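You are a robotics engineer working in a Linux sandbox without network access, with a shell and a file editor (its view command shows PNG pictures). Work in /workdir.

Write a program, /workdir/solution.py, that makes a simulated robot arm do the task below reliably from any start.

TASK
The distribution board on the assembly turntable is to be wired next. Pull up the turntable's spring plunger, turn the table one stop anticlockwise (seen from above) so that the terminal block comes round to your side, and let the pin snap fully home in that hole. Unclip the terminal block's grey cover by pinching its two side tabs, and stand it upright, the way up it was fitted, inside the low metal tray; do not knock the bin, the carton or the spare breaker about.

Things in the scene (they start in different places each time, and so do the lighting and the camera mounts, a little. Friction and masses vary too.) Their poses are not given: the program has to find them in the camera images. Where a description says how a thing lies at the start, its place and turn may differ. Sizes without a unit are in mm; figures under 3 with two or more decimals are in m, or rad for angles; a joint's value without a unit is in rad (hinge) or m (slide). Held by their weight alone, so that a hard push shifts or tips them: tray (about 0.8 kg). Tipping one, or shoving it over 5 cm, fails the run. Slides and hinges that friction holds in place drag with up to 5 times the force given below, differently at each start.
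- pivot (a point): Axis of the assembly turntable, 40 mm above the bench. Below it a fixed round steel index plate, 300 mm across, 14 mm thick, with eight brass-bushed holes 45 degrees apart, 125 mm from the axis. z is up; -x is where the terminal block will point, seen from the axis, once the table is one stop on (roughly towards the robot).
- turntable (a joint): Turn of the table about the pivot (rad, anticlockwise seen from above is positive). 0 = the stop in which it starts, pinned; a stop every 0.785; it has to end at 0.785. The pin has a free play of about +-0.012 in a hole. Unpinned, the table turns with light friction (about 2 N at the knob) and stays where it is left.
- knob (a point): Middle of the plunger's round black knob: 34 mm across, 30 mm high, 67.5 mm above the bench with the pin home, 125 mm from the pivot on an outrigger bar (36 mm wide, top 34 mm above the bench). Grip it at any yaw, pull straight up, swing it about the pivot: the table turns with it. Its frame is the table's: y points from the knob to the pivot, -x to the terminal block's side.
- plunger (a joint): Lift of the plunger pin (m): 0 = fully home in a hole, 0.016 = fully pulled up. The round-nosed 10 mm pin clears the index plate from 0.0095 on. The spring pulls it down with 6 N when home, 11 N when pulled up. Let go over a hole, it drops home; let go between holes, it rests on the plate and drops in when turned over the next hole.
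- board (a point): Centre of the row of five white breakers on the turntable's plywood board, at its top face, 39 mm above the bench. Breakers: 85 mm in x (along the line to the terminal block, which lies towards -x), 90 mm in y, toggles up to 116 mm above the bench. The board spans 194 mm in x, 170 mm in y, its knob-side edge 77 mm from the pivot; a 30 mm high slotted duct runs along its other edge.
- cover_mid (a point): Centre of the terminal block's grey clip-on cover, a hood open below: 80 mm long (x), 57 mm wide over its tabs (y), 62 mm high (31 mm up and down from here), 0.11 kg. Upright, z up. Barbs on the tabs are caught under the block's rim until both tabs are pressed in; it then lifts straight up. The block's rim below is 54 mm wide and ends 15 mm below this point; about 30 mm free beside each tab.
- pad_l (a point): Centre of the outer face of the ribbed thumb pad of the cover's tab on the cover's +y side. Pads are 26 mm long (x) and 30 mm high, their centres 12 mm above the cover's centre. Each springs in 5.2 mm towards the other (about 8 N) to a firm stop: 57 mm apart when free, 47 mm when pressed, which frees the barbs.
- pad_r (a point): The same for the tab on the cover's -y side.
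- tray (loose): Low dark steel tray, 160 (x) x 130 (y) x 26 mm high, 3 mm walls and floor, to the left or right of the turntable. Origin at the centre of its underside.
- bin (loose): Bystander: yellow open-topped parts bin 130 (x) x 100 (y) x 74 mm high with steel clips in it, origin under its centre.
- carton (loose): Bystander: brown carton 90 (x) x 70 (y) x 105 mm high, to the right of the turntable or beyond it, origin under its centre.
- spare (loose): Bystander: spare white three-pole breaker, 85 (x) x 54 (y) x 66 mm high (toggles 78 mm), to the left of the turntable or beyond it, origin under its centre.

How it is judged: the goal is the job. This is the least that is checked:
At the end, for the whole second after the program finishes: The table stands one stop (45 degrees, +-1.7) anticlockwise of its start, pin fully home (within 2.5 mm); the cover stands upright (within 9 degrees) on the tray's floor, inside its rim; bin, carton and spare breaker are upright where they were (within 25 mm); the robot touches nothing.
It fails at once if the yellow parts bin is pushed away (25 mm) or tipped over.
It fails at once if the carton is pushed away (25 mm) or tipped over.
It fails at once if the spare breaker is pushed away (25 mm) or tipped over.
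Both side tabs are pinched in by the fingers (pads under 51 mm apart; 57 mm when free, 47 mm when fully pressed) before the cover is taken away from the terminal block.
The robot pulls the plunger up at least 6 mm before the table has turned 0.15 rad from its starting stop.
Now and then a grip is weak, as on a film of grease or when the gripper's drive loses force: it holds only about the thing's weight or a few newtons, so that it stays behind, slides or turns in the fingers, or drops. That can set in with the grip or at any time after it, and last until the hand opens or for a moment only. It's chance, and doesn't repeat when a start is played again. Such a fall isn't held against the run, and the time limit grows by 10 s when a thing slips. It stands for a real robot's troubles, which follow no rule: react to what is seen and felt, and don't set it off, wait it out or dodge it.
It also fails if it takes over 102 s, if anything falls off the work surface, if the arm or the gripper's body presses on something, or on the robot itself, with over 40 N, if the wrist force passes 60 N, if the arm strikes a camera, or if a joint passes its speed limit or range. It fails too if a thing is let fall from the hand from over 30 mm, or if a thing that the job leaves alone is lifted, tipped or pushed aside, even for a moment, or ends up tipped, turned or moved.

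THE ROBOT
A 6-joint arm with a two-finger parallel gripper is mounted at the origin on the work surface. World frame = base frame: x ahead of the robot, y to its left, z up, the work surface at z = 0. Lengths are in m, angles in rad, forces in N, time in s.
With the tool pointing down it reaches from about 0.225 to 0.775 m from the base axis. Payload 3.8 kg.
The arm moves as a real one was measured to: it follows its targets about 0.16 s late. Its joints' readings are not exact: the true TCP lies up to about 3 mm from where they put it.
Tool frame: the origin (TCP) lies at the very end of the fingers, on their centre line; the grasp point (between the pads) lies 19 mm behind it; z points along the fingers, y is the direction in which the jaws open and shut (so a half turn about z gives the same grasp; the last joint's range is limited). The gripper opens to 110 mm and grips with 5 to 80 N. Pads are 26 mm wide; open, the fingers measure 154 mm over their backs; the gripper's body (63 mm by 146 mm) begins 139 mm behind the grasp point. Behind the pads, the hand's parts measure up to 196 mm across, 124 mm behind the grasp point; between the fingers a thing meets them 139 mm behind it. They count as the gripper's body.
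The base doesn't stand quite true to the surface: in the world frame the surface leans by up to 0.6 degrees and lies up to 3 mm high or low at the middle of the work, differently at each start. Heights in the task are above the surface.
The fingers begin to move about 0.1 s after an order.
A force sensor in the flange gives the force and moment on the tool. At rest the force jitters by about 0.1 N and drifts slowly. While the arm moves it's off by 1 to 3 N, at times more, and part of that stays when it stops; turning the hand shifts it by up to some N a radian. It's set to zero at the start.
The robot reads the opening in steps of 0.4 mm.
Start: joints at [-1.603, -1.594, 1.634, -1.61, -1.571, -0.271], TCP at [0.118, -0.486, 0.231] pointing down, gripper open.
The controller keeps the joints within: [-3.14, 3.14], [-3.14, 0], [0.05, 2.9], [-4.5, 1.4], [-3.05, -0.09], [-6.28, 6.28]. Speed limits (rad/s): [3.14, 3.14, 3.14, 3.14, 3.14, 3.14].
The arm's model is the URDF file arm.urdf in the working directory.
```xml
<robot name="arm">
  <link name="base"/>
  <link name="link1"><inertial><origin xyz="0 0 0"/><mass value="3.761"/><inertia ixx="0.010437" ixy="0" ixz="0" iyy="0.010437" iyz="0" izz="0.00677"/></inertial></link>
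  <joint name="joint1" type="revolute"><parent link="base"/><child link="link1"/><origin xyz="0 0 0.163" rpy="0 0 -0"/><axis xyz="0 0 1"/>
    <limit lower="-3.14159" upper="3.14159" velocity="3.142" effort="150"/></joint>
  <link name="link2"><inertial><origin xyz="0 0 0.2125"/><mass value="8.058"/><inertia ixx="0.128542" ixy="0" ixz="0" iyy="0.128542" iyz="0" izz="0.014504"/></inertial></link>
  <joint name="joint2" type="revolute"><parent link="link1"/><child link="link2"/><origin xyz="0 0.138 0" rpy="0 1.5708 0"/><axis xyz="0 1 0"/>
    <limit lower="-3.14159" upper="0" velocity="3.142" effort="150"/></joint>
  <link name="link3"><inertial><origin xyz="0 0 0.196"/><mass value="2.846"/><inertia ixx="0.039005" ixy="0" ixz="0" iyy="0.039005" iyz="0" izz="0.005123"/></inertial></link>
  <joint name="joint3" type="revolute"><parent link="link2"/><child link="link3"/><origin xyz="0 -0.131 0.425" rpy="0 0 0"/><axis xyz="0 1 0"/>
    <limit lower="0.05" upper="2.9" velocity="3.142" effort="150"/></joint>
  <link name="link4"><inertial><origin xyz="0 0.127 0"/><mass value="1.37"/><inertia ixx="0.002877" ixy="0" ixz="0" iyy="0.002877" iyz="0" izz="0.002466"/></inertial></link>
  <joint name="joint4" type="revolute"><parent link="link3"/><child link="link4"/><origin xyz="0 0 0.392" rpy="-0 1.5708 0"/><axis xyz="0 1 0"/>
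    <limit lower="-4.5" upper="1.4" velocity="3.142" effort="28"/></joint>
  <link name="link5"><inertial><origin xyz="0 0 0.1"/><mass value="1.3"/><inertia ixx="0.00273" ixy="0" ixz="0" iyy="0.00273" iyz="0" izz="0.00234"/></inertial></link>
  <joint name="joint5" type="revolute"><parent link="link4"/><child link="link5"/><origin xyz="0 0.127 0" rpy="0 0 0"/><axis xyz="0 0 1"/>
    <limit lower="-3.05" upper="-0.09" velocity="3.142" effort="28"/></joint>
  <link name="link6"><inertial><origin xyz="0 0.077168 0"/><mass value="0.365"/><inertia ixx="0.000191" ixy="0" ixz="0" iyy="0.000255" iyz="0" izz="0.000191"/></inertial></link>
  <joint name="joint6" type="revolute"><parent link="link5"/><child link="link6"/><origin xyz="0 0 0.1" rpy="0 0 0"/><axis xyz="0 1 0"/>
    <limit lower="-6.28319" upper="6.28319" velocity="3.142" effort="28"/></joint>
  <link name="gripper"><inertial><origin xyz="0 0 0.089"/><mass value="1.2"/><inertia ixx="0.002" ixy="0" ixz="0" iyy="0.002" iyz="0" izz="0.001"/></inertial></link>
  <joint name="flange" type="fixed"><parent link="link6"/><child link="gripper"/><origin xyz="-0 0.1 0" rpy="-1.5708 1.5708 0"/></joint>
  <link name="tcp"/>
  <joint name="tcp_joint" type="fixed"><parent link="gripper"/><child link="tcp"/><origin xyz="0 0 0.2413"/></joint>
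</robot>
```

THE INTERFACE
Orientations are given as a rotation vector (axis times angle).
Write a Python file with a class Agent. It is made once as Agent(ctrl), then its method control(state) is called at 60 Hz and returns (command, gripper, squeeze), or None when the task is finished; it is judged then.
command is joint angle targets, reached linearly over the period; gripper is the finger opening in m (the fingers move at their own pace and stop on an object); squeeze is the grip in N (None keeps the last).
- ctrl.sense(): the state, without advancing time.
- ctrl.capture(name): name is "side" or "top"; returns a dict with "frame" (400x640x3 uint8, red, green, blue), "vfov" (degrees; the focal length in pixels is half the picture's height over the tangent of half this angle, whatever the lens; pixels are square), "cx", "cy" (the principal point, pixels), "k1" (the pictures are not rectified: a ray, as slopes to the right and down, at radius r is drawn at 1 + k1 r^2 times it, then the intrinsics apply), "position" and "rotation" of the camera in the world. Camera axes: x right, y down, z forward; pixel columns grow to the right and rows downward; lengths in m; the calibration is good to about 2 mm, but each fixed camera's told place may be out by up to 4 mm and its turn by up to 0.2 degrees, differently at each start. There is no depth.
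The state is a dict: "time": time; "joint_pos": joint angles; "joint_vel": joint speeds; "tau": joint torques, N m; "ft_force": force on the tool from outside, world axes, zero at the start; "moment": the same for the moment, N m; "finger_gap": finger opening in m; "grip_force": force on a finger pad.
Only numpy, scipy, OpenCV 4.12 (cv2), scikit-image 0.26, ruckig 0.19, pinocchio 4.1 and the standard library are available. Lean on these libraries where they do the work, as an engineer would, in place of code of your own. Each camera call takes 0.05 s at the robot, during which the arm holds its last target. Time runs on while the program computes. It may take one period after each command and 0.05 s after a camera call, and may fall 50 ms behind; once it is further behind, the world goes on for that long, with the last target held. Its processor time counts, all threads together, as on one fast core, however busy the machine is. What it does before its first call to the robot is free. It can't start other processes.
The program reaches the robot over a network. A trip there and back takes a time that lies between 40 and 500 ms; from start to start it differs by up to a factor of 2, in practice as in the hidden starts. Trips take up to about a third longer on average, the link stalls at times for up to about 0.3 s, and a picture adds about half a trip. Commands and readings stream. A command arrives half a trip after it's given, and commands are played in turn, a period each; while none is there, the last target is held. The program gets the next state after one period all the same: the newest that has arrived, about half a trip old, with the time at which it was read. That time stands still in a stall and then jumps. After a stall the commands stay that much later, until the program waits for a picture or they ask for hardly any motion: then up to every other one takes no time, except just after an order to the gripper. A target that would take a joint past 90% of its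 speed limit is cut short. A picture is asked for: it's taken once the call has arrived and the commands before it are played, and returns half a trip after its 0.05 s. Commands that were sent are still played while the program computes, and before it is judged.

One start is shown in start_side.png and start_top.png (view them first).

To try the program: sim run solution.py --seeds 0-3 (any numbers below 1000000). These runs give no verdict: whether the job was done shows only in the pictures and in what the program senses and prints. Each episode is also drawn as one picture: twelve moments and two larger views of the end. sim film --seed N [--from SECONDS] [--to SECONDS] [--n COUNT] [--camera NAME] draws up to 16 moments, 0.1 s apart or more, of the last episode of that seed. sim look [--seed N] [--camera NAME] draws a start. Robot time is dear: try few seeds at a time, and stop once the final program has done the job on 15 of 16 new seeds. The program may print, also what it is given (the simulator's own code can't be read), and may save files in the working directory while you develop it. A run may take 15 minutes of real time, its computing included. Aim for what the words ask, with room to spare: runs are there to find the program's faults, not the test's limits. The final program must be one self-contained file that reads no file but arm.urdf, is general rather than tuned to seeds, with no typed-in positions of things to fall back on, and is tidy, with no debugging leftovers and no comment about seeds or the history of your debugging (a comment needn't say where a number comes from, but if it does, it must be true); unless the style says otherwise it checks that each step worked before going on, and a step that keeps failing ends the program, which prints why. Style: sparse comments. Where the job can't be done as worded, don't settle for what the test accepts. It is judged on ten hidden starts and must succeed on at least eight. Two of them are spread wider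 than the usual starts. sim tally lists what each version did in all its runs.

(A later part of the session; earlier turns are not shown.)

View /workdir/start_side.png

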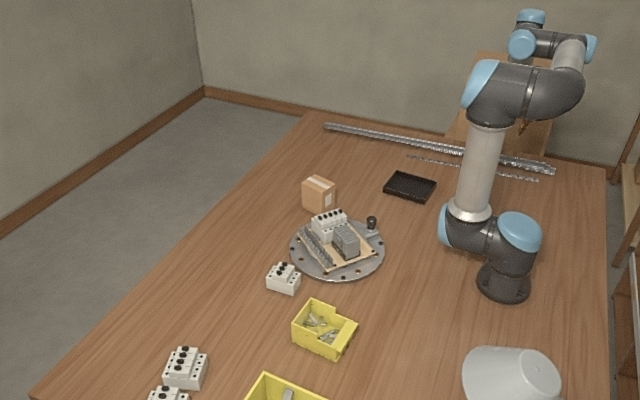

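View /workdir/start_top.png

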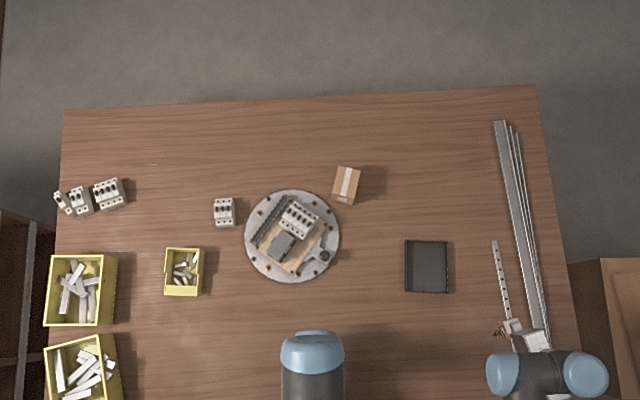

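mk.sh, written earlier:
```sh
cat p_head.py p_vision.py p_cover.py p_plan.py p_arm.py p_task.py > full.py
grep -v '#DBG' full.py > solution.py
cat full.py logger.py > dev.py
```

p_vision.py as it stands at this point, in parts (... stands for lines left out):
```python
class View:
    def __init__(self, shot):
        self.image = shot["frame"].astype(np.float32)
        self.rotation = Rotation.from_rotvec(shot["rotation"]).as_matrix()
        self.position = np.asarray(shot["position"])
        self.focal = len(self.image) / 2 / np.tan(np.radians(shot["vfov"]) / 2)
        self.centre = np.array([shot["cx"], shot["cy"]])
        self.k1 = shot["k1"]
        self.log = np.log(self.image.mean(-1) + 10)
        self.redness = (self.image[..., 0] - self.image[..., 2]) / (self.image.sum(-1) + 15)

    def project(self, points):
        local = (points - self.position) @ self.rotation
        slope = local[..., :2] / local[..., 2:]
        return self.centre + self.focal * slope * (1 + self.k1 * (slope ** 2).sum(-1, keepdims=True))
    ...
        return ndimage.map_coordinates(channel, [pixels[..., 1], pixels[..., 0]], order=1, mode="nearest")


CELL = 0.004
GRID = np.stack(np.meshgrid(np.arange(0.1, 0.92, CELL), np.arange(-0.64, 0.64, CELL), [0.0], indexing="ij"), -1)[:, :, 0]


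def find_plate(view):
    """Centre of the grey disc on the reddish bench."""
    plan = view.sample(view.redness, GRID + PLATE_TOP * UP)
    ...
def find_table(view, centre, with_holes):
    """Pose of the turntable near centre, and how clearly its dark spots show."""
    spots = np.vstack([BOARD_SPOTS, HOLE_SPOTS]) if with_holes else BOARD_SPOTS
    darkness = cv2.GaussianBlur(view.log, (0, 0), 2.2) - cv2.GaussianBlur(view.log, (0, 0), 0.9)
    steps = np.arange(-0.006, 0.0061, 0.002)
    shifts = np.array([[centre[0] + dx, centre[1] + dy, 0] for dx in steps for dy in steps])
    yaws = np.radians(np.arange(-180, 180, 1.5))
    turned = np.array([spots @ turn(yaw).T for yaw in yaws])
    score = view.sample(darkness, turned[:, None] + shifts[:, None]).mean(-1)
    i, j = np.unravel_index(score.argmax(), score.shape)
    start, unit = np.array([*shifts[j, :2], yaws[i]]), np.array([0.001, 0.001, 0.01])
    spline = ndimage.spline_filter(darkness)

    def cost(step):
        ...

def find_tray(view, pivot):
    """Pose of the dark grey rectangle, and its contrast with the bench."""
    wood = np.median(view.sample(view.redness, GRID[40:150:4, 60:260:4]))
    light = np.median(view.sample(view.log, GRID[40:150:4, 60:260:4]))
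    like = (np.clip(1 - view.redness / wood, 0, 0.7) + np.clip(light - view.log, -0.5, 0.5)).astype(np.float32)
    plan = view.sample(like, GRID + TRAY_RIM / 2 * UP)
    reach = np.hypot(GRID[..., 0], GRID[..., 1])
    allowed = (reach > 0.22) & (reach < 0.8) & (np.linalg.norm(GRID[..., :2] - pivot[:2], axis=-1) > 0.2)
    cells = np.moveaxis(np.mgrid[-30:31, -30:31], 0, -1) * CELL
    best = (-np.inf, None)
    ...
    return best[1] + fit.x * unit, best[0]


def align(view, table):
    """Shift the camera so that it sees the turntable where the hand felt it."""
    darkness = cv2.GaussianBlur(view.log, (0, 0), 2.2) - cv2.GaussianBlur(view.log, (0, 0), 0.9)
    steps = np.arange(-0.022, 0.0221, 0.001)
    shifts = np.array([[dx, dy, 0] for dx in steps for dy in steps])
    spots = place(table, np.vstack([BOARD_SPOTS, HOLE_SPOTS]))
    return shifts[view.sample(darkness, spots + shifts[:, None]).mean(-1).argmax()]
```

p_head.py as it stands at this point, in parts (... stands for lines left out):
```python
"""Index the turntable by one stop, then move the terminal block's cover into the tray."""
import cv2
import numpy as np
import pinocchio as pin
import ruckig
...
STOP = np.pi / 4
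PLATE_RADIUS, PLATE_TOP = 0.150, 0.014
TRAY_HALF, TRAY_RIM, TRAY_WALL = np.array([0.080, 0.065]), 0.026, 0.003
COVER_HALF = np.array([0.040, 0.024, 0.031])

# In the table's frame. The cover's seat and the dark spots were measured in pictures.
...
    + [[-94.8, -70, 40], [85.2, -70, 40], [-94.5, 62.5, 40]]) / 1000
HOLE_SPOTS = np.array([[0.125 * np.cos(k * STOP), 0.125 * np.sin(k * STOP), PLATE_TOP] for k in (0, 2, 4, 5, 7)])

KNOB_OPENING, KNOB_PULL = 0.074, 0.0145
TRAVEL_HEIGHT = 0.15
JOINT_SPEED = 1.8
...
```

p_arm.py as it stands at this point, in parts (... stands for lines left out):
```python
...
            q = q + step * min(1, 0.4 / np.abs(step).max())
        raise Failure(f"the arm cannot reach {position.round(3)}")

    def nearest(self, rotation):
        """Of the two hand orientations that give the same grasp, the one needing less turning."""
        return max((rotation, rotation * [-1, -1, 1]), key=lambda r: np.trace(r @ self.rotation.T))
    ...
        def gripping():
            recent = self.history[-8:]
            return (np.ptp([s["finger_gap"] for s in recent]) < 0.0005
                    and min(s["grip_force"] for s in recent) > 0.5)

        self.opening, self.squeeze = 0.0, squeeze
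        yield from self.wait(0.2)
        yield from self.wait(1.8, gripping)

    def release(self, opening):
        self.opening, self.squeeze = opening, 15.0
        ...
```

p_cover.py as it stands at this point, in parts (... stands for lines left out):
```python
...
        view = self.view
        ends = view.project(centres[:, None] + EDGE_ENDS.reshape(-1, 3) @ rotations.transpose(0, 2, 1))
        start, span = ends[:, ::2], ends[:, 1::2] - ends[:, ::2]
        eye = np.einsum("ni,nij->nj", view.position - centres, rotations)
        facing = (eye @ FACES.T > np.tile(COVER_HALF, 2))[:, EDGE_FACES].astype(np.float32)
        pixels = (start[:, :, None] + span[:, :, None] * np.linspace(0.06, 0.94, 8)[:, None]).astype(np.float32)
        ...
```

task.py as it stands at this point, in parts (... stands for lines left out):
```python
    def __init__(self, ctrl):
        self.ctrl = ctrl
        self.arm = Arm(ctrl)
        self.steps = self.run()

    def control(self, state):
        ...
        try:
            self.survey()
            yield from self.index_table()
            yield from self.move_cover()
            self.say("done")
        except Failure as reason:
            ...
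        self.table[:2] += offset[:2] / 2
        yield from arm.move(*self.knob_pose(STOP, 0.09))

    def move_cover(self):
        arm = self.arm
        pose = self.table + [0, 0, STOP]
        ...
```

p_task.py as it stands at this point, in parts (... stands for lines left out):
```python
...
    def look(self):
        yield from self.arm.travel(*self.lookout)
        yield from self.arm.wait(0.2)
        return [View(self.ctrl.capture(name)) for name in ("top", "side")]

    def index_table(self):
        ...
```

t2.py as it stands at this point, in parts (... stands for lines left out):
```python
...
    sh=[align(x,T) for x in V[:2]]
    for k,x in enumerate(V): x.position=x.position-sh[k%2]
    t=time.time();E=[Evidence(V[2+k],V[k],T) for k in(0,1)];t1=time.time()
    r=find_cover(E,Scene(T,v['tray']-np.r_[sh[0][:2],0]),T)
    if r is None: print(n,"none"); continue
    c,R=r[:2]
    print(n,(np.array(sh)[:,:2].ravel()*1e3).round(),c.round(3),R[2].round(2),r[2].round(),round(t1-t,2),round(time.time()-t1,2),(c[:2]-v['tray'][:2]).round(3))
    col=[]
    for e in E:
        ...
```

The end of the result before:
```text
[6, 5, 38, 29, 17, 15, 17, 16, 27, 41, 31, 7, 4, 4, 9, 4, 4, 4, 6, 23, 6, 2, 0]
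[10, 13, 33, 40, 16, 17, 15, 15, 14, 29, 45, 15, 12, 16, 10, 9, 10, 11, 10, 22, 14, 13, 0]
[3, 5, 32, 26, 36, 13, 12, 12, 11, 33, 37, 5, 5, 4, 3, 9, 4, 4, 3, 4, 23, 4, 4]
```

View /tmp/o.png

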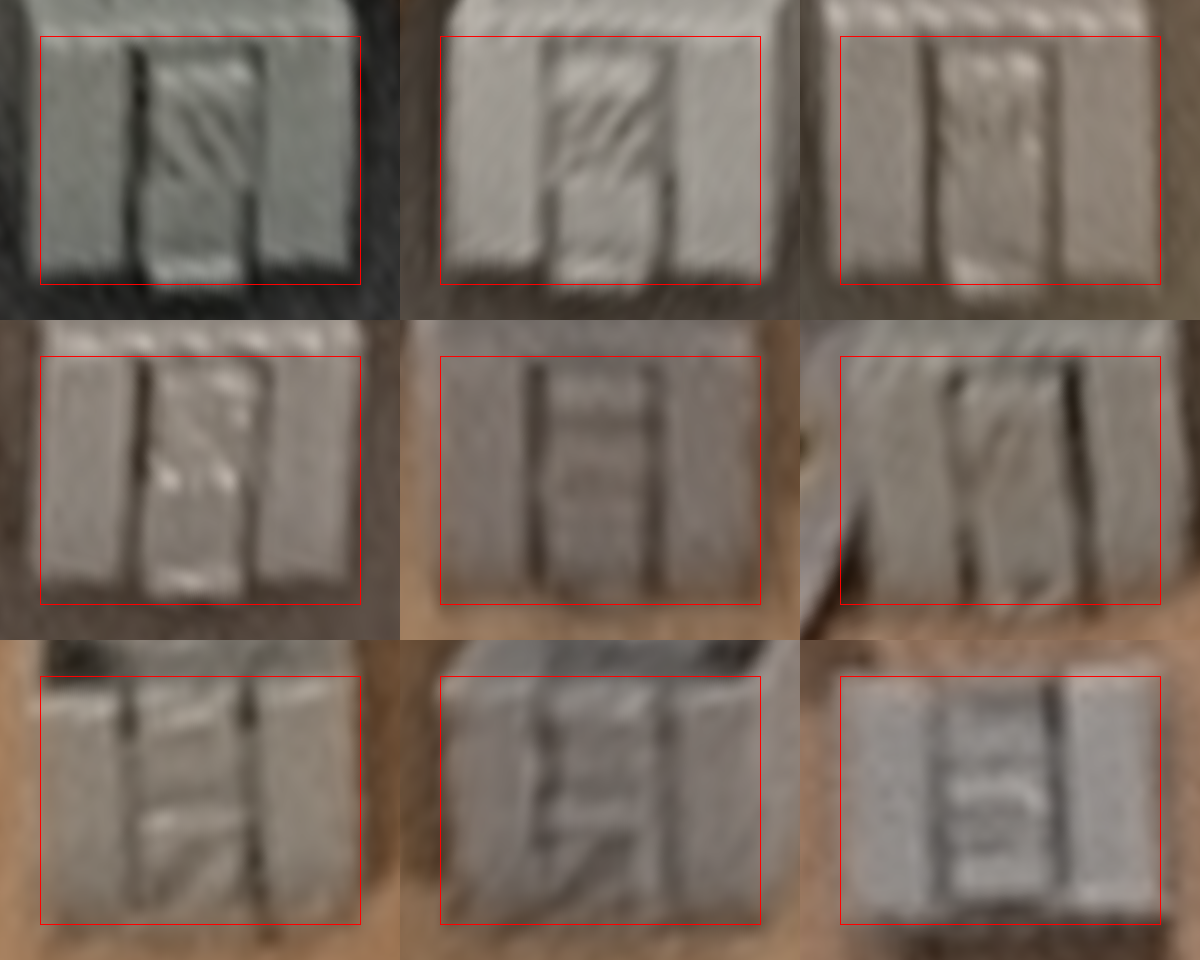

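```bash
cd /workdir; python - <<'E'
s=open('p_vision.py').read()
s=s.replace('''(self.image.sum(-1) + 15)

    def project''','''(self.image.sum(-1) + 15)
        self.darkness = cv2.GaussianBlur(self.log, (0, 0), 2.2) - cv2.GaussianBlur(self.log, (0, 0), 0.9)

    def project''')
s=s.replace('''    darkness = cv2.GaussianBlur(view.log, (0, 0), 2.2) - cv2.GaussianBlur(view.log, (0, 0), 0.9)
''','').replace('view.sample(darkness','view.sample(view.darkness').replace('spline_filter(darkness)','spline_filter(view.darkness)')
s=s.replace('''def align(view, table):
    """Shift the camera so that it sees the turntable where the hand felt it."""''','''def camera_error(view, table):
    """How far from where the hand felt it this camera sees the turntable."""''')
a=s.index('CELL = 0.004'); b=s.index('def find_plate')
s=s[:a]+s[b:]
s=s.replace('''    def __init__(self, shot):''','''    def __init__(self, shot, error=0.0):''').replace('np.asarray(shot["position"])','np.asarray(shot["position"]) - error')
s=s.replace('''    wood = np.median(view.sample(view.redness, GRID[40:150:4, 60:260:4]))
    light = np.median(view.sample(view.log, GRID[40:150:4, 60:260:4]))
''','''    wood, light = (np.median(view.sample(channel, BENCH)) for channel in (view.redness, view.log))
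''').replace('''    reach = np.hypot(GRID[..., 0], GRID[..., 1])
    allowed = (reach > 0.22) & (reach < 0.8) &''','''    allowed = (REACH > 0.22) & (REACH < 0.8) &''')
open('p_vision.py','w').write(s)
s=open('p_head.py').read()
s=s.replace('COVER_HALF = np.array([0.040, 0.024, 0.031])','COVER_HALF = np.array([0.040, 0.0235, 0.031])')
s=s.replace('''KNOB_OPENING,''','''# A plan of the work area, on which pictures are resampled.
CELL = 0.004
GRID = np.moveaxis(np.mgrid[0.1:0.92:CELL, -0.64:0.64:CELL, 0:1], 0, -1)[:, :, 0]
REACH = np.linalg.norm(GRID, axis=-1)
BENCH = GRID[40:150:4, 60:260:4]

KNOB_OPENING,''').replace('import cv2\n','from collections import namedtuple\n\nimport cv2\n')
open('p_head.py','w').write(s)
s=open('p_arm.py').read()
s=s.replace('''        self.opening, self.squeeze = 0.0, squeeze
        yield from self.wait(0.2)
        yield from self.wait(1.8, gripping)
''','''        self.squeeze = squeeze
        while self.opening > 0.02 and not gripping():
            self.opening -= 0.1 * DT
            yield self.command()
        self.opening = 0.0
        yield from self.wait(1.5, gripping)
''').replace('''min(s["grip_force"] for s in recent) > 0.5)''','''min(s["grip_force"] for s in recent) > 0.8 * squeeze)''')
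open('p_arm.py','w').write(s)
E
cat > p_cover.py <<'E'
class Scene:
    """The things near the cover's way, as heights above the bench."""

    # x range, y range and top in the table's frame: board, duct, breakers, block, terminals, knob.
    PARTS = np.array([[-102, 92, -77, 93, 39], [-95, 88, 66, 93, 69], [0, 86, -45, 45, 116],
                      [-95, -15, -27, 27, 59], [-90, -20, -14, 14, 82], [-18, 18, -143, -107, 83]]) / 1000
    CLUTTER_TOP = 0.105

    def __init__(self, table, tray, top):
        self.table, self.tray = table, tray
        warmth = (top.image[..., 0] - top.image[..., 1]) / (top.image.sum(-1) + 15)
        strange = top.sample(warmth, GRID + 0.06 * UP) < 0.5 * np.median(top.sample(warmth, BENCH))
        strange &= (REACH > 0.25) & (self.off_tray(GRID) > 0.025)
        strange &= np.linalg.norm(GRID[..., :2] - table[:2], axis=-1) > PLATE_RADIUS + 0.02
        self.to_clutter = ndimage.distance_transform_edt(~ndimage.binary_opening(strange, np.ones((2, 2)))) * CELL

    def off_tray(self, points):
        return (np.abs(local(self.tray, points)[..., :2]) - TRAY_HALF).max(-1)

    def near_clutter(self, points, margin):
        cells = np.moveaxis((points - GRID[0, 0])[..., :2] / CELL, -1, 0)
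        return ndimage.map_coordinates(self.to_clutter, cells, order=0, mode="nearest") < margin + 0.02

    def height(self, points, margin):
        """The top of the tallest thing within margin of each point."""
        x, y, _ = np.moveaxis(local(self.table, points), -1, 0)
        outside = self.off_tray(points)
        tops = [PLATE_TOP * (np.hypot(x, y) < PLATE_RADIUS + margin),
                (outside < margin) * np.where(outside > -TRAY_WALL - margin, TRAY_RIM, TRAY_WALL),
                self.CLUTTER_TOP * self.near_clutter(points, margin)]
        tops += [z * ((x > x0 - margin) & (x < x1 + margin) & (y > y0 - margin) & (y < y1 + margin))
                 for x0, x1, y0, y1, z in self.PARTS]
        return np.max(tops, axis=0)


Cover = namedtuple("Cover", "centre rotation")

CORNERS = np.array([[x, y, z] for x in (-1, 1) for y in (-1, 1) for z in (-1, 1)]) * COVER_HALF
FACES = np.vstack([np.eye(3), -np.eye(3)])
# Each edge joins two faces and runs anticlockwise round the first, seen from outside.
EDGE_FACES = np.array([(a, b) for a in range(6) for b in range(a + 1, 6) if b != a + 3])
EDGE_ENDS = np.array([[(FACES[a] + FACES[b] + s * np.cross(FACES[a], FACES[b])) * COVER_HALF for s in (-1, 1)]
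                      for a, b in EDGE_FACES])
# The dark slots on either side of the +y tab.
SLOTS = np.array([[x, COVER_HALF[1], z] for x in (-0.015, 0.015) for z in np.linspace(-0.022, 0.022, 5)])


def ramp(value, low, high):
    return np.clip((value - low) / (high - low), 0, 1)


class Evidence:
    """How well a picture supports poses of the cover, given an earlier one with the cover on its seat."""

    def __init__(self, view, before, table):
        self.view = view
        now, old = (cv2.GaussianBlur(v.image, (0, 0), 0.7) for v in (view, before))
        now *= np.median(old[::4, ::4] / (now[::4, ::4] + 1e-3), axis=(0, 1))
        lid = place(table, COVER_SEAT + rectangle(COVER_HALF[:2] * 0.6, COVER_HALF[2])[0])
        grey = np.array([np.median(before.sample(old[..., c], lid)) for c in range(3)], np.float32)
        light, old_light = (np.log(image.mean(-1) + 10) for image in (now, old))
        tint, old_tint = ((image[..., 0] / grey[0] - image[..., 2] / grey[2]) / (image.mean(-1) / grey.mean() + 0.1)
                          for image in (now, old))
        self.shade = light - np.log(grey.mean() + 10)
        unlike = np.maximum(ramp(np.abs(tint), 0.08, 0.22), ramp(self.shade, 0.3, 0.45))
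        new = np.maximum(ramp(light - old_light, 0.05, 0.2), ramp(np.abs(old_tint) - np.abs(tint), 0.08, 0.18))
        # Grey that merely darkened may be cover or shadow, and counts for neither.
        support = np.maximum(1.5 * new, 0.45 * ramp(old_light - light, 0.04, 0.12)) - 0.5
        seat = np.zeros(light.shape, np.uint8)
        outline = view.project(place(table, COVER_SEAT + CORNERS * 1.1)).round().astype(np.int32)
        cv2.fillConvexPoly(seat, cv2.convexHull(outline), 1)
        support = np.where(seat, 2 * ramp(self.shade, -1.15, -0.35) - 1, support)
        self.support = (1 - unlike) * support - unlike
        self.rows = np.cumsum(self.support, axis=1) - self.support / 2
        self.slopes = np.dstack([cv2.Sobel(channel, -1, *axis, scale=1 / 8)
                                 for channel in (light, tint) for axis in ((1, 0), (0, 1))])

    def score(self, centres, rotations):
        view, count = self.view, len(centres)

        def project(points):
            return view.project(centres[:, None] + points @ rotations.transpose(0, 2, 1)).astype(np.float32)

        def read(image, pixels):
            return cv2.remap(image, pixels.reshape(count, -1, 2), None, cv2.INTER_LINEAR).reshape(*pixels.shape[:-1], -1)

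        eye = np.einsum("ni,nij->nj", view.position - centres, rotations)
        facing = (eye @ FACES.T > np.tile(COVER_HALF, 2))[:, EDGE_FACES].astype(np.float32)
        ends = project(EDGE_ENDS.reshape(-1, 3))
        start, span = ends[:, ::2], ends[:, 1::2] - ends[:, ::2]
        pixels = start[:, :, None] + span[:, :, None] * np.linspace(0.06, 0.94, 8, dtype=np.float32)[:, None]
        # Green's theorem: the support inside the outline, from row sums along it.
        inside = (read(self.rows, pixels).mean((2, 3)) * span[..., 1] * (facing[..., 1] - facing[..., 0])).sum(1)
        slope = read(self.slopes, pixels).mean(2).reshape(count, -1, 2, 2)
        contrast = np.abs(slope[..., 0] * span[..., 1:] - slope[..., 1] * span[..., :1]).sum(-1)
        edges = (np.minimum(contrast / 0.08, np.linalg.norm(span, axis=-1)) * facing.max(-1)).sum(1)
        slots = project(SLOTS * np.where(eye[:, None, 1:2] > 0, 1, [1, -1, 1]))
        squareness = np.abs(eye[:, 1]) / np.linalg.norm(eye, axis=1)
        return inside + edges + 120 * ramp(squareness, 0.25, 0.6) * read(view.darkness, slots).clip(-0.06, 0.06).mean((1, 2)) / 0.06

    def lid_cue(self, cover):
        """Positive if the cover's +z end looks like its lid rather than its open side."""
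        def read(channel, points):
            return self.view.sample(channel, cover.centre + points @ cover.rotation.T)

        eye = (self.view.position - cover.centre) @ cover.rotation
        eye /= np.linalg.norm(eye)
        end = np.sign(eye[2])
        face = read(self.shade, np.mgrid[-0.75:0.76:0.125, -0.65:0.66:0.13, 0:1].reshape(3, -1).T * COVER_HALF
                    + end * COVER_HALF * UP)
        hollow = face.std() - 0.1 + 0.5 * max(0.0, -face.mean() - 0.15) * (cover.rotation[2, 2] * end > 0.7)
        # The slot that crosses the top of each tab has no match at the open end.
        line = np.array([[x, np.sign(eye[1]) * COVER_HALF[1], 0.027] for x in (-0.008, 0, 0.008, -0.024, -0.03, 0.024, 0.03)])
        slot = sum(sign * (shade[3:].mean() - shade[:3].mean())
                   for sign in (1, -1) for shade in [read(self.shade, line * [1, 1, sign])])
        print("   cue", eye.round(2), round(face.std(), 3), round(face.mean(), 2), round(slot, 3))  #DBG
        return -end * hollow * ramp(abs(eye[2]), 0.15, 0.5) + 0.3 * slot * ramp(abs(eye[1]), 0.25, 0.6)


def find_cover(evidence, scene, expected):
    """The cover's pose wherever it lies, by a stochastic search. Near ties go to the expected pose."""
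    top = evidence[0]
    plan = cv2.blur(top.view.sample(top.support, GRID + 0.05 * UP), (11, 11))
    plan[(np.linalg.norm(GRID[..., :2] - scene.table[:2], axis=-1) > 0.62) | (REACH < 0.17)] = -1
    if plan.max() < 0.1:
        return None
    spot = GRID[np.unravel_index(plan.argmax(), plan.shape)]

    def agreement(centres, rotations):
        """Near 1, or -1 for the other way up, close to the expected pose; 0 elsewhere."""
        along = rotations[..., 2] @ expected.rotation[:, 2]
        return along ** 15 * (np.linalg.norm(centres - expected.centre, axis=-1) < 0.025)

    def score(centres, rotations):
        lowest = centres[:, 2] - np.abs(rotations[:, 2]) @ COVER_HALF
        astray = np.maximum(-lowest, lowest - scene.height(centres, 0.04)) - 0.005
        level = np.abs(rotations[:, 2]).max(-1) ** 60
        return (sum(view.score(centres, rotations) for view in evidence) - 8000 * astray.clip(0)
                + 25 * level + 60 * np.abs(agreement(centres, rotations)))

    rng = np.random.default_rng(0)
    resting = Rotation.from_rotvec([[0, 0, 0], [np.pi / 2, 0, 0], [0, np.pi / 2, 0]])
    turns = Rotation.concatenate([Rotation.from_rotvec(yaw * UP) * resting for yaw in np.arange(8) * np.pi / 8])
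    centres = spot + (np.abs(turns.as_matrix()[:, 2]) @ COVER_HALF + scene.height(spot[None], 0.02) / 2)[:, None] * UP
    for spread in np.geomspace(1, 0.04, 26):
        count, brood = len(centres), 1200 // len(centres)
        parent = np.repeat(np.arange(count), brood)
        noise = rng.normal(size=(count * brood, 6)) * rng.uniform(size=(count * brood, 1)) * spread
        noise[::brood] = 0
        centres, turns = centres[parent] + 0.014 * noise[:, :3], Rotation.from_rotvec(0.3 * noise[:, 3:]) * turns[parent]
        scores = score(centres, turns.as_matrix())
        best = scores.reshape(count, brood).argmax(1) + np.arange(count) * brood
        best = best[np.argsort(-scores[best])[:max(4, int(24 * min(1, 4 * spread)))]]
        centres, turns = centres[best], turns[best]
    cover = Cover(centres[0], turns[0].as_matrix())
    lid = sum(view.lid_cue(cover) for view in evidence) + 0.12 * agreement(*cover) + 0.04 * cover.rotation[2, 2]
    print("   fit", scores[best].round(), "lid", round(lid, 3))  #DBG
    return cover if lid > 0 else Cover(cover.centre, cover.rotation * [1, -1, -1])


E
cat > p_plan.py <<'E'
Grasp = namedtuple("Grasp", "tcp tool opening width goal")


def hand_points(opening):
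    """Points on the outside of the open hand, in the tool's frame."""
    inner = opening / 2
    outline = [(0.013, inner, 0), (0.013, inner + 0.011, 0), (0.013, inner + 0.022, 0), (0.013, inner + 0.022, -0.04),
               (0.02, inner + 0.03, -0.09), (0.032, 0.098, -0.143), (0.032, 0.073, -0.24), (0.05, 0.05, -0.33)]
    return np.array([[a * x, b * y, z] for x, y, z in outline for a in (-1, 0, 1) for b in (-1, 1)])


def plan_grasp(arm, scene, cover):
    """Where to hold the cover (tcp and tool in its frame) and its pose when set down.
    A cover on its side or end is stood up by leaning the hand one way to pick and the other to place;
    one that is upside down is first stood on its end."""
    x, y, z = np.eye(3)
    ways = [(z, y), (z, x)] if cover.rotation[2, 2] > -0.6 else [(x, y), (-x, y)]
    options = []
    for up, jaw in ways:
        side = np.cross(jaw, up)
        width, openings = (0.044, (0.088, 0.070)) if jaw is y else (0.077, (0.104,))
        goals = [Cover(np.r_[scene.tray[:2], TRAY_WALL + np.abs(up) @ COVER_HALF],
                       turn(scene.tray[2] + yaw + (jaw is x) * np.pi / 2) @ np.array([side, jaw, up]))
                 for yaw in (0, np.pi)]
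        for lean in np.radians(np.arange(-54, 55, 9)):
            along = -np.cos(lean) * up - np.sin(lean) * side
            tool = np.c_[np.cross(jaw, along), jaw, along]
            tilt = np.arccos(np.clip(-cover.rotation[2] @ along, -1, 1))
            for depth in (0.012, 0.005, -0.002):
                tcp = 0.010 * up + depth * along
                for opening in openings:
                    points = cover.centre + (tcp + hand_points(opening) @ tool.T) @ cover.rotation.T
                    clearance = (points[:, 2] - scene.height(points, 0.003)).min()
                    cost = (tilt ** 2 + lean ** 2 + 0.3 * (jaw is x) - 15 * depth - 3 * opening * (jaw is y)
                            - 60 * min(clearance, 0.012))
                    if clearance > 0.002 and tilt < 1.05:
                        options += [(cost - 0.1 * np.trace(goal.rotation @ cover.rotation.T),
                                     Grasp(tcp, tool, opening, width, goal)) for goal in goals]
    for _, grasp in sorted(options, key=lambda option: option[0]):
        if all(arm.can_reach(pose.centre + pose.rotation @ grasp.tcp + lift * UP, pose.rotation @ grasp.tool)
               for pose in (cover, grasp.goal) for lift in (0, 0.1)):
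            return grasp
    raise Failure("the cover lies where the hand cannot take it")


def carry_route(scene, start):
    """Path of the cover's centre: straight off the turntable, then round it to the tray, low if the way is free."""
    pivot = scene.table[:2]
    here, there = start[:2] - pivot, scene.tray[:2] - pivot
    radius, clear = np.linalg.norm(here), 0.21
    corner = max(radius, clear)
    radii = np.r_[np.linspace(radius, corner, 30), np.linspace(corner, np.linalg.norm(there), 40)]
    angles = heading(here) + wrap(heading(there) - heading(here)) * np.r_[np.zeros(30), np.linspace(0, 1, 40)]
    points = np.c_[pivot[0] + radii * np.cos(angles), pivot[1] + radii * np.sin(angles), np.zeros(70)]
    points *= np.maximum(1, 0.24 / np.linalg.norm(points, axis=1))[:, None]
    height = 0.16 if scene.near_clutter(points, 0.055).any() else 0.10
    points[:, 2] = np.interp(radii, [0.15, clear], [max(start[2], height), height])
    points = np.vstack([start, points])
    distance = np.r_[0, np.cumsum(np.linalg.norm(np.diff(points, axis=0), axis=1) + 1e-9)]
    shares = np.linspace(0, 1, 14)
    return interpolate.PchipInterpolator(shares, interpolate.interp1d(distance / distance[-1], points, axis=0)(shares))


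E
python - <<'E'
s=open('p_arm.py').read()
s=s.replace('''    def nearest(self''','''    def can_reach(self, position, rotation):
        wrist = position - 0.34 * rotation[:, 2]
        if min(np.hypot(*wrist[:2]), np.hypot(*position[:2])) < 0.225:
            return False
        try:
            q = self.inverse(position, rotation, np.array([heading(wrist) - 0.3, -1.5, 1.8, -1.8, -1.57, 0.0]))
        except Failure:
            return False
        return q[2] > 0.3 and -2.75 < q[4] < -0.4

    def nearest(self''')
open('p_arm.py','w').write(s)
s=open('p_task.py').read()
s=s[:s.index('    def move_cover')]
s=s.replace('''        self.steps = self.run()''','''        self.seen = self.table = self.tray = self.scene = self.views = None
        self.camera_errors = {"top": np.zeros(3), "side": np.zeros(3)}
        self.steps = self.run()''')
s=s.replace('''[View(self.ctrl.capture(name)) for name in ("top", "side")]''','''[View(self.ctrl.capture(name), error) for name, error in self.camera_errors.items()]''')
s=s.replace('''            yield from self.move_cover()''','''            self.register()
            yield from self.move_cover()''')
s+='''    def register(self):
        """Bring the cameras into line with what the hand felt."""
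        for name, view in zip(self.camera_errors, self.views):
            self.camera_errors[name] = camera_error(view, self.table)
            view.position = view.position - self.camera_errors[name]
        self.tray[:2] -= self.camera_errors["top"][:2]
        self.scene = Scene(self.table, self.tray, self.views[0])

    def move_cover(self):
        seated = Cover(place(self.table, COVER_SEAT), turn(self.table[2]))
        cover = seated
        for _ in range(TRIES):
            grasp = plan_grasp(self.arm, self.scene, cover)
            self.say(f"grasp {grasp.tcp.round(3)} {grasp.tool[:, 2].round(2)} {grasp.opening}")  #DBG
            expected = cover
            if (yield from self.pick(cover, grasp, cover is seated)) and (yield from self.deliver(cover, grasp)):
                expected = grasp.goal
            cover = yield from self.look_for_cover(expected)
            corners = cover.centre + CORNERS @ cover.rotation.T
            self.say(f"cover {cover.centre.round(3)} {cover.rotation[:, 2].round(2)} off {self.scene.off_tray(corners).max():.3f} {(cover.centre-expected.centre).round(3)}")  #DBG
            if cover.rotation[2, 2] > 0.95 and self.scene.off_tray(corners).max() < 0 and cover.centre[2] < 0.047:
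                return
            if np.linalg.norm(cover.centre - seated.centre) < 0.009 and cover.rotation[2, 2] > 0.98:
                cover = seated
            self.say("the cover does not stand in the tray yet")
        raise Failure("cannot get the cover into the tray")

    def look_for_cover(self, expected):
        for _ in range(2):
            views = yield from self.look()
            tray, contrast = find_tray(views[0], self.table)
            if contrast > 0.3 and 0.008 < np.linalg.norm(tray[:2] - self.scene.tray[:2]) < 0.06:
                self.scene.tray = tray
            cover = find_cover([Evidence(*pair, self.table) for pair in zip(views, self.views)], self.scene, expected)
            if cover:
                return cover
        raise Failure("cannot see the cover")

    def pick(self, cover, grasp, seated):
        """Pinch the cover and lift it clear. Returns whether it is in the hand."""
        arm = self.arm
        tcp, tool = cover.centre + cover.rotation @ grasp.tcp, cover.rotation @ grasp.tool
        along = tool[:, 2]
        hover = tcp - 0.06 * along
        arm.opening = grasp.opening
        yield from arm.travel(np.r_[hover[:2], max(hover[2], TRAVEL_HEIGHT)], tool)
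        if seated:
            yield from arm.move(tcp, speed=0.08)
        else:
            yield from arm.move(hover)
            yield from arm.move(tcp - 0.036 * along, speed=0.08)
            yield from self.creep(tcp, 0.008)
            if np.linalg.norm(arm.position - tcp) > 0.012:
                self.say("a finger met something on the way to the cover")
                yield from arm.move(hover)
                return False
        yield from arm.settle()
        for _ in range(TRIES):
            yield from arm.close(18.0)
            self.say(f"pinch {arm.gap}")  #DBG
            # On the seat the tabs must be right in, or the barbs still hold.
            if -0.005 < arm.gap - grasp.width < (0.003 if seated else 0.012):
                break
            self.say(f"the grip on the cover is {arm.gap * 1000:.0f} mm wide")
            empty = arm.gap < grasp.width
            yield from arm.release(grasp.opening)
            if empty:
                yield from arm.move(hover)
                return False
        else:
            raise Failure("cannot pinch the cover")
        rest = arm.mean()
        free = yield from arm.move(arm.position + 0.064 * UP, speed=0.08, abort=lambda: rest[2] - arm.mean()[2] > 15)
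        yield from arm.settle()
        if not free and rest[2] - arm.mean()[2] > 15:
            self.say("the cover is caught")
            yield from arm.release(grasp.opening)
            return False
        return self.holds(grasp, report=True)

    def holds(self, grasp, report=False):
        held = self.arm.gap > grasp.width - 0.009
        if report and not held:
            self.say("the cover slipped out of the fingers")
        return held

    def creep(self, position, speed, abort=None):
        """Move slowly, and stop where something is first felt."""
        arm = self.arm
        yield from arm.settle()
        rest, way = arm.mean(), position - arm.position

        def stop():
            return (rest - arm.mean(count=3)) @ way > 3.0 * np.linalg.norm(way) or (abort and abort())

        if (yield from arm.move(position, speed=speed, abort=stop)):
            yield from arm.wait(0.7, stop)
        yield from arm.move(arm.measured())

    def deliver(self, cover, grasp):
        """Carry the cover to the tray and set it down. Returns whether it was still held there."""
        arm = self.arm
        tool = cover.rotation.T @ arm.rotation
        route = carry_route(self.scene, arm.position - cover.rotation @ grasp.tcp)

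        def path(share):
            rotation = blend(cover.rotation, grasp.goal.rotation, share)
            return route(share) + rotation @ grasp.tcp, rotation @ tool

        def lost():
            return not self.holds(grasp)

        self.carrying = True  #DBG
        self.say(f"carry at {route(1)[2]:.2f}")  #DBG
        landing = grasp.goal.centre + grasp.goal.rotation @ grasp.tcp
        if (yield from arm.follow(path, 0.16, lost)):
            yield from arm.settle()
        if not lost():
            # A light grip lets the cover slide rather than press on the tray.
            arm.squeeze = 11.0
            # The cover may hang lower than it was gripped, so the slow part starts high.
            if (yield from arm.move(landing + 0.038 * UP, speed=0.06, abort=lost)):
                yield from self.creep(landing - 0.011 * UP, 0.0065, lost)
        if not self.holds(grasp, report=True):
            return False
        self.say(f"touch {(arm.position-landing).round(4)} gap {arm.gap}")  #DBG
        yield from arm.wait(0.3)
        yield from arm.release(grasp.width + 0.024)
        yield from arm.move(arm.position - 0.06 * arm.rotation[:, 2], speed=0.15)
        return True
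'''
open('p_task.py','w').write(s)
s=open('t2.py').read()
s=s.replace('align(','camera_error(').replace("Scene(T,v['tray']-np.r_[sh[0][:2],0]),T)","Scene(T,v['tray']-np.r_[sh[0][:2],0],V[0]),Cover(np.zeros(3),np.eye(3)))").replace("r[2].round(),","")
open('t2.py','w').write(s)
E
sh mk.sh; python t2.py sets/a/r{7210,22979,25939,54239,46244,36481,53653,18776,41735,18968,62374}.pkl
```

View /tmp/o.png

```text
   cue [ 0.05  0.99 -0.09] 0.122 -0.33 -0.079
   cue [0.17 0.68 0.71] 0.111 -0.1 -0.095
   fit [1490. 1489. 1489. 1488.] lid -0.063
sets/a/r7210.pkl [ 4.  0. -7.  1.] [0.401 0.154 0.031] [-0.05 -1.   -0.02] 0.06 0.5 [-0.092  0.473]
   cue [0.06 0.06 1.  ] 0.118 -0.73 0.165
   cue [ 0.03 -0.72  0.69] 0.148 -0.13 0.023
   fit [1155. 1154. 1154. 1154.] lid -0.31
sets/a/r22979.pkl [ 6. -1.  4.  2.] [0.424 0.081 0.029] [-0.07 -0.03 -1.  ] 0.05 0.49 [-0.124  0.387]
   cue [ 0.03 -0.04  1.  ] 0.105 -0.63 -0.005
   cue [-0.31 -0.72  0.62] 0.12 -0.21 -0.001
   fit [1179. 1179. 1179. 1178.] lid -0.257
sets/a/r25939.pkl [ 0. -6.  0. -6.] [ 0.288 -0.046  0.027] [ 0.02  0.   -1.  ] 0.05 0.51 [-0.195 -0.454]
   cue [-0.1  -0.03  1.  ] 0.015 0.01 0.02
   cue [0.09 0.72 0.69] 0.015 0.02 -0.017
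   fit [1152. 1151. 1151. 1151.] lid 0.204
sets/a/r54239.pkl [-4. -3. -4.  1.] [0.378 0.015 0.033] [-0.01 -0.04  1.  ] 0.05 0.51 [-0.011 -0.282]
   cue [0.08 0.1  0.99] 0.031 -0.05 0.076
   cue [ 0.25 -0.67  0.7 ] 0.021 -0.02 0.108
   fit [1219. 1218. 1218. 1218.] lid 0.219
sets/a/r46244.pkl [-2. -1. -1. -1.] [0.339 0.039 0.029] [0.02 0.06 1.  ] 0.05 0.53 [-0.014  0.437]
   cue [0.03 0.08 1.  ] 0.091 -0.19 0.079
   cue [0.02 0.78 0.63] 0.1 -0.27 0.054
   fit [983. 982. 978. 975.] lid -0.018
sets/a/r36481.pkl [-1. -4.  2. -8.] [ 0.294 -0.244  0.033] [ 0.02  0.06 -1.  ] 0.05 0.53 [-0.078  0.144]
   cue [0.18 0.23 0.96] 0.037 0.15 0.084
   cue [ 0.32 -0.61  0.73] 0.024 0.07 0.41
   fit [1711. 1710. 1710. 1707.] lid 0.302
sets/a/r53653.pkl [-1. -3.  1. -5.] [0.454 0.362 0.038] [ 0.04 -0.02  1.  ] 0.05 0.52 [0.002 0.006]
   cue [0.13 0.21 0.97] 0.043 0.13 0.217
   cue [ 0.26 -0.62  0.74] 0.014 0.07 0.371
   fit [1781. 1780. 1779. 1739.] lid 0.294
sets/a/r18776.pkl [ 0. -3. -3. -7.] [0.45  0.339 0.038] [ 0.02 -0.    1.  ] 0.06 0.51 [0.003 0.005]
   cue [-0.11  0.24  0.97] 0.029 -0.06 0.154
   cue [-0.08  0.84  0.54] 0.021 -0.08 0.226
   fit [1292. 1287. 1286. 1203.] lid 0.258
sets/a/r41735.pkl [ 5. -1. -3. 14.] [ 0.46  -0.352  0.032] [-0.01  0.01  1.  ] 0.05 0.51 [0.006 0.003]
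   cue [0.1  0.27 0.96] 0.031 0.17 0.014
   cue [ 0.09 -0.6   0.8 ] 0.013 0.08 0.17
   fit [1633. 1633. 1633. 1633.] lid 0.247
sets/a/r18968.pkl [-1. -1. -5.  5.] [0.4   0.404 0.04 ] [-0.02  0.03  1.  ] 0.05 0.47 [0.005 0.002]
   cue [-0.14 -0.13  0.98] 0.061 0.13 0.185
   cue [-0.12  0.68  0.72] 0.03 0.08 0.289
   fit [1376. 1376. 1373. 1372.] lid 0.235
sets/a/r62374.pkl [-7. -2. -1. -1.] [0.526 0.262 0.032] [ 0.06 -0.    1.  ] 0.06 0.55 [0.007 0.005]
```

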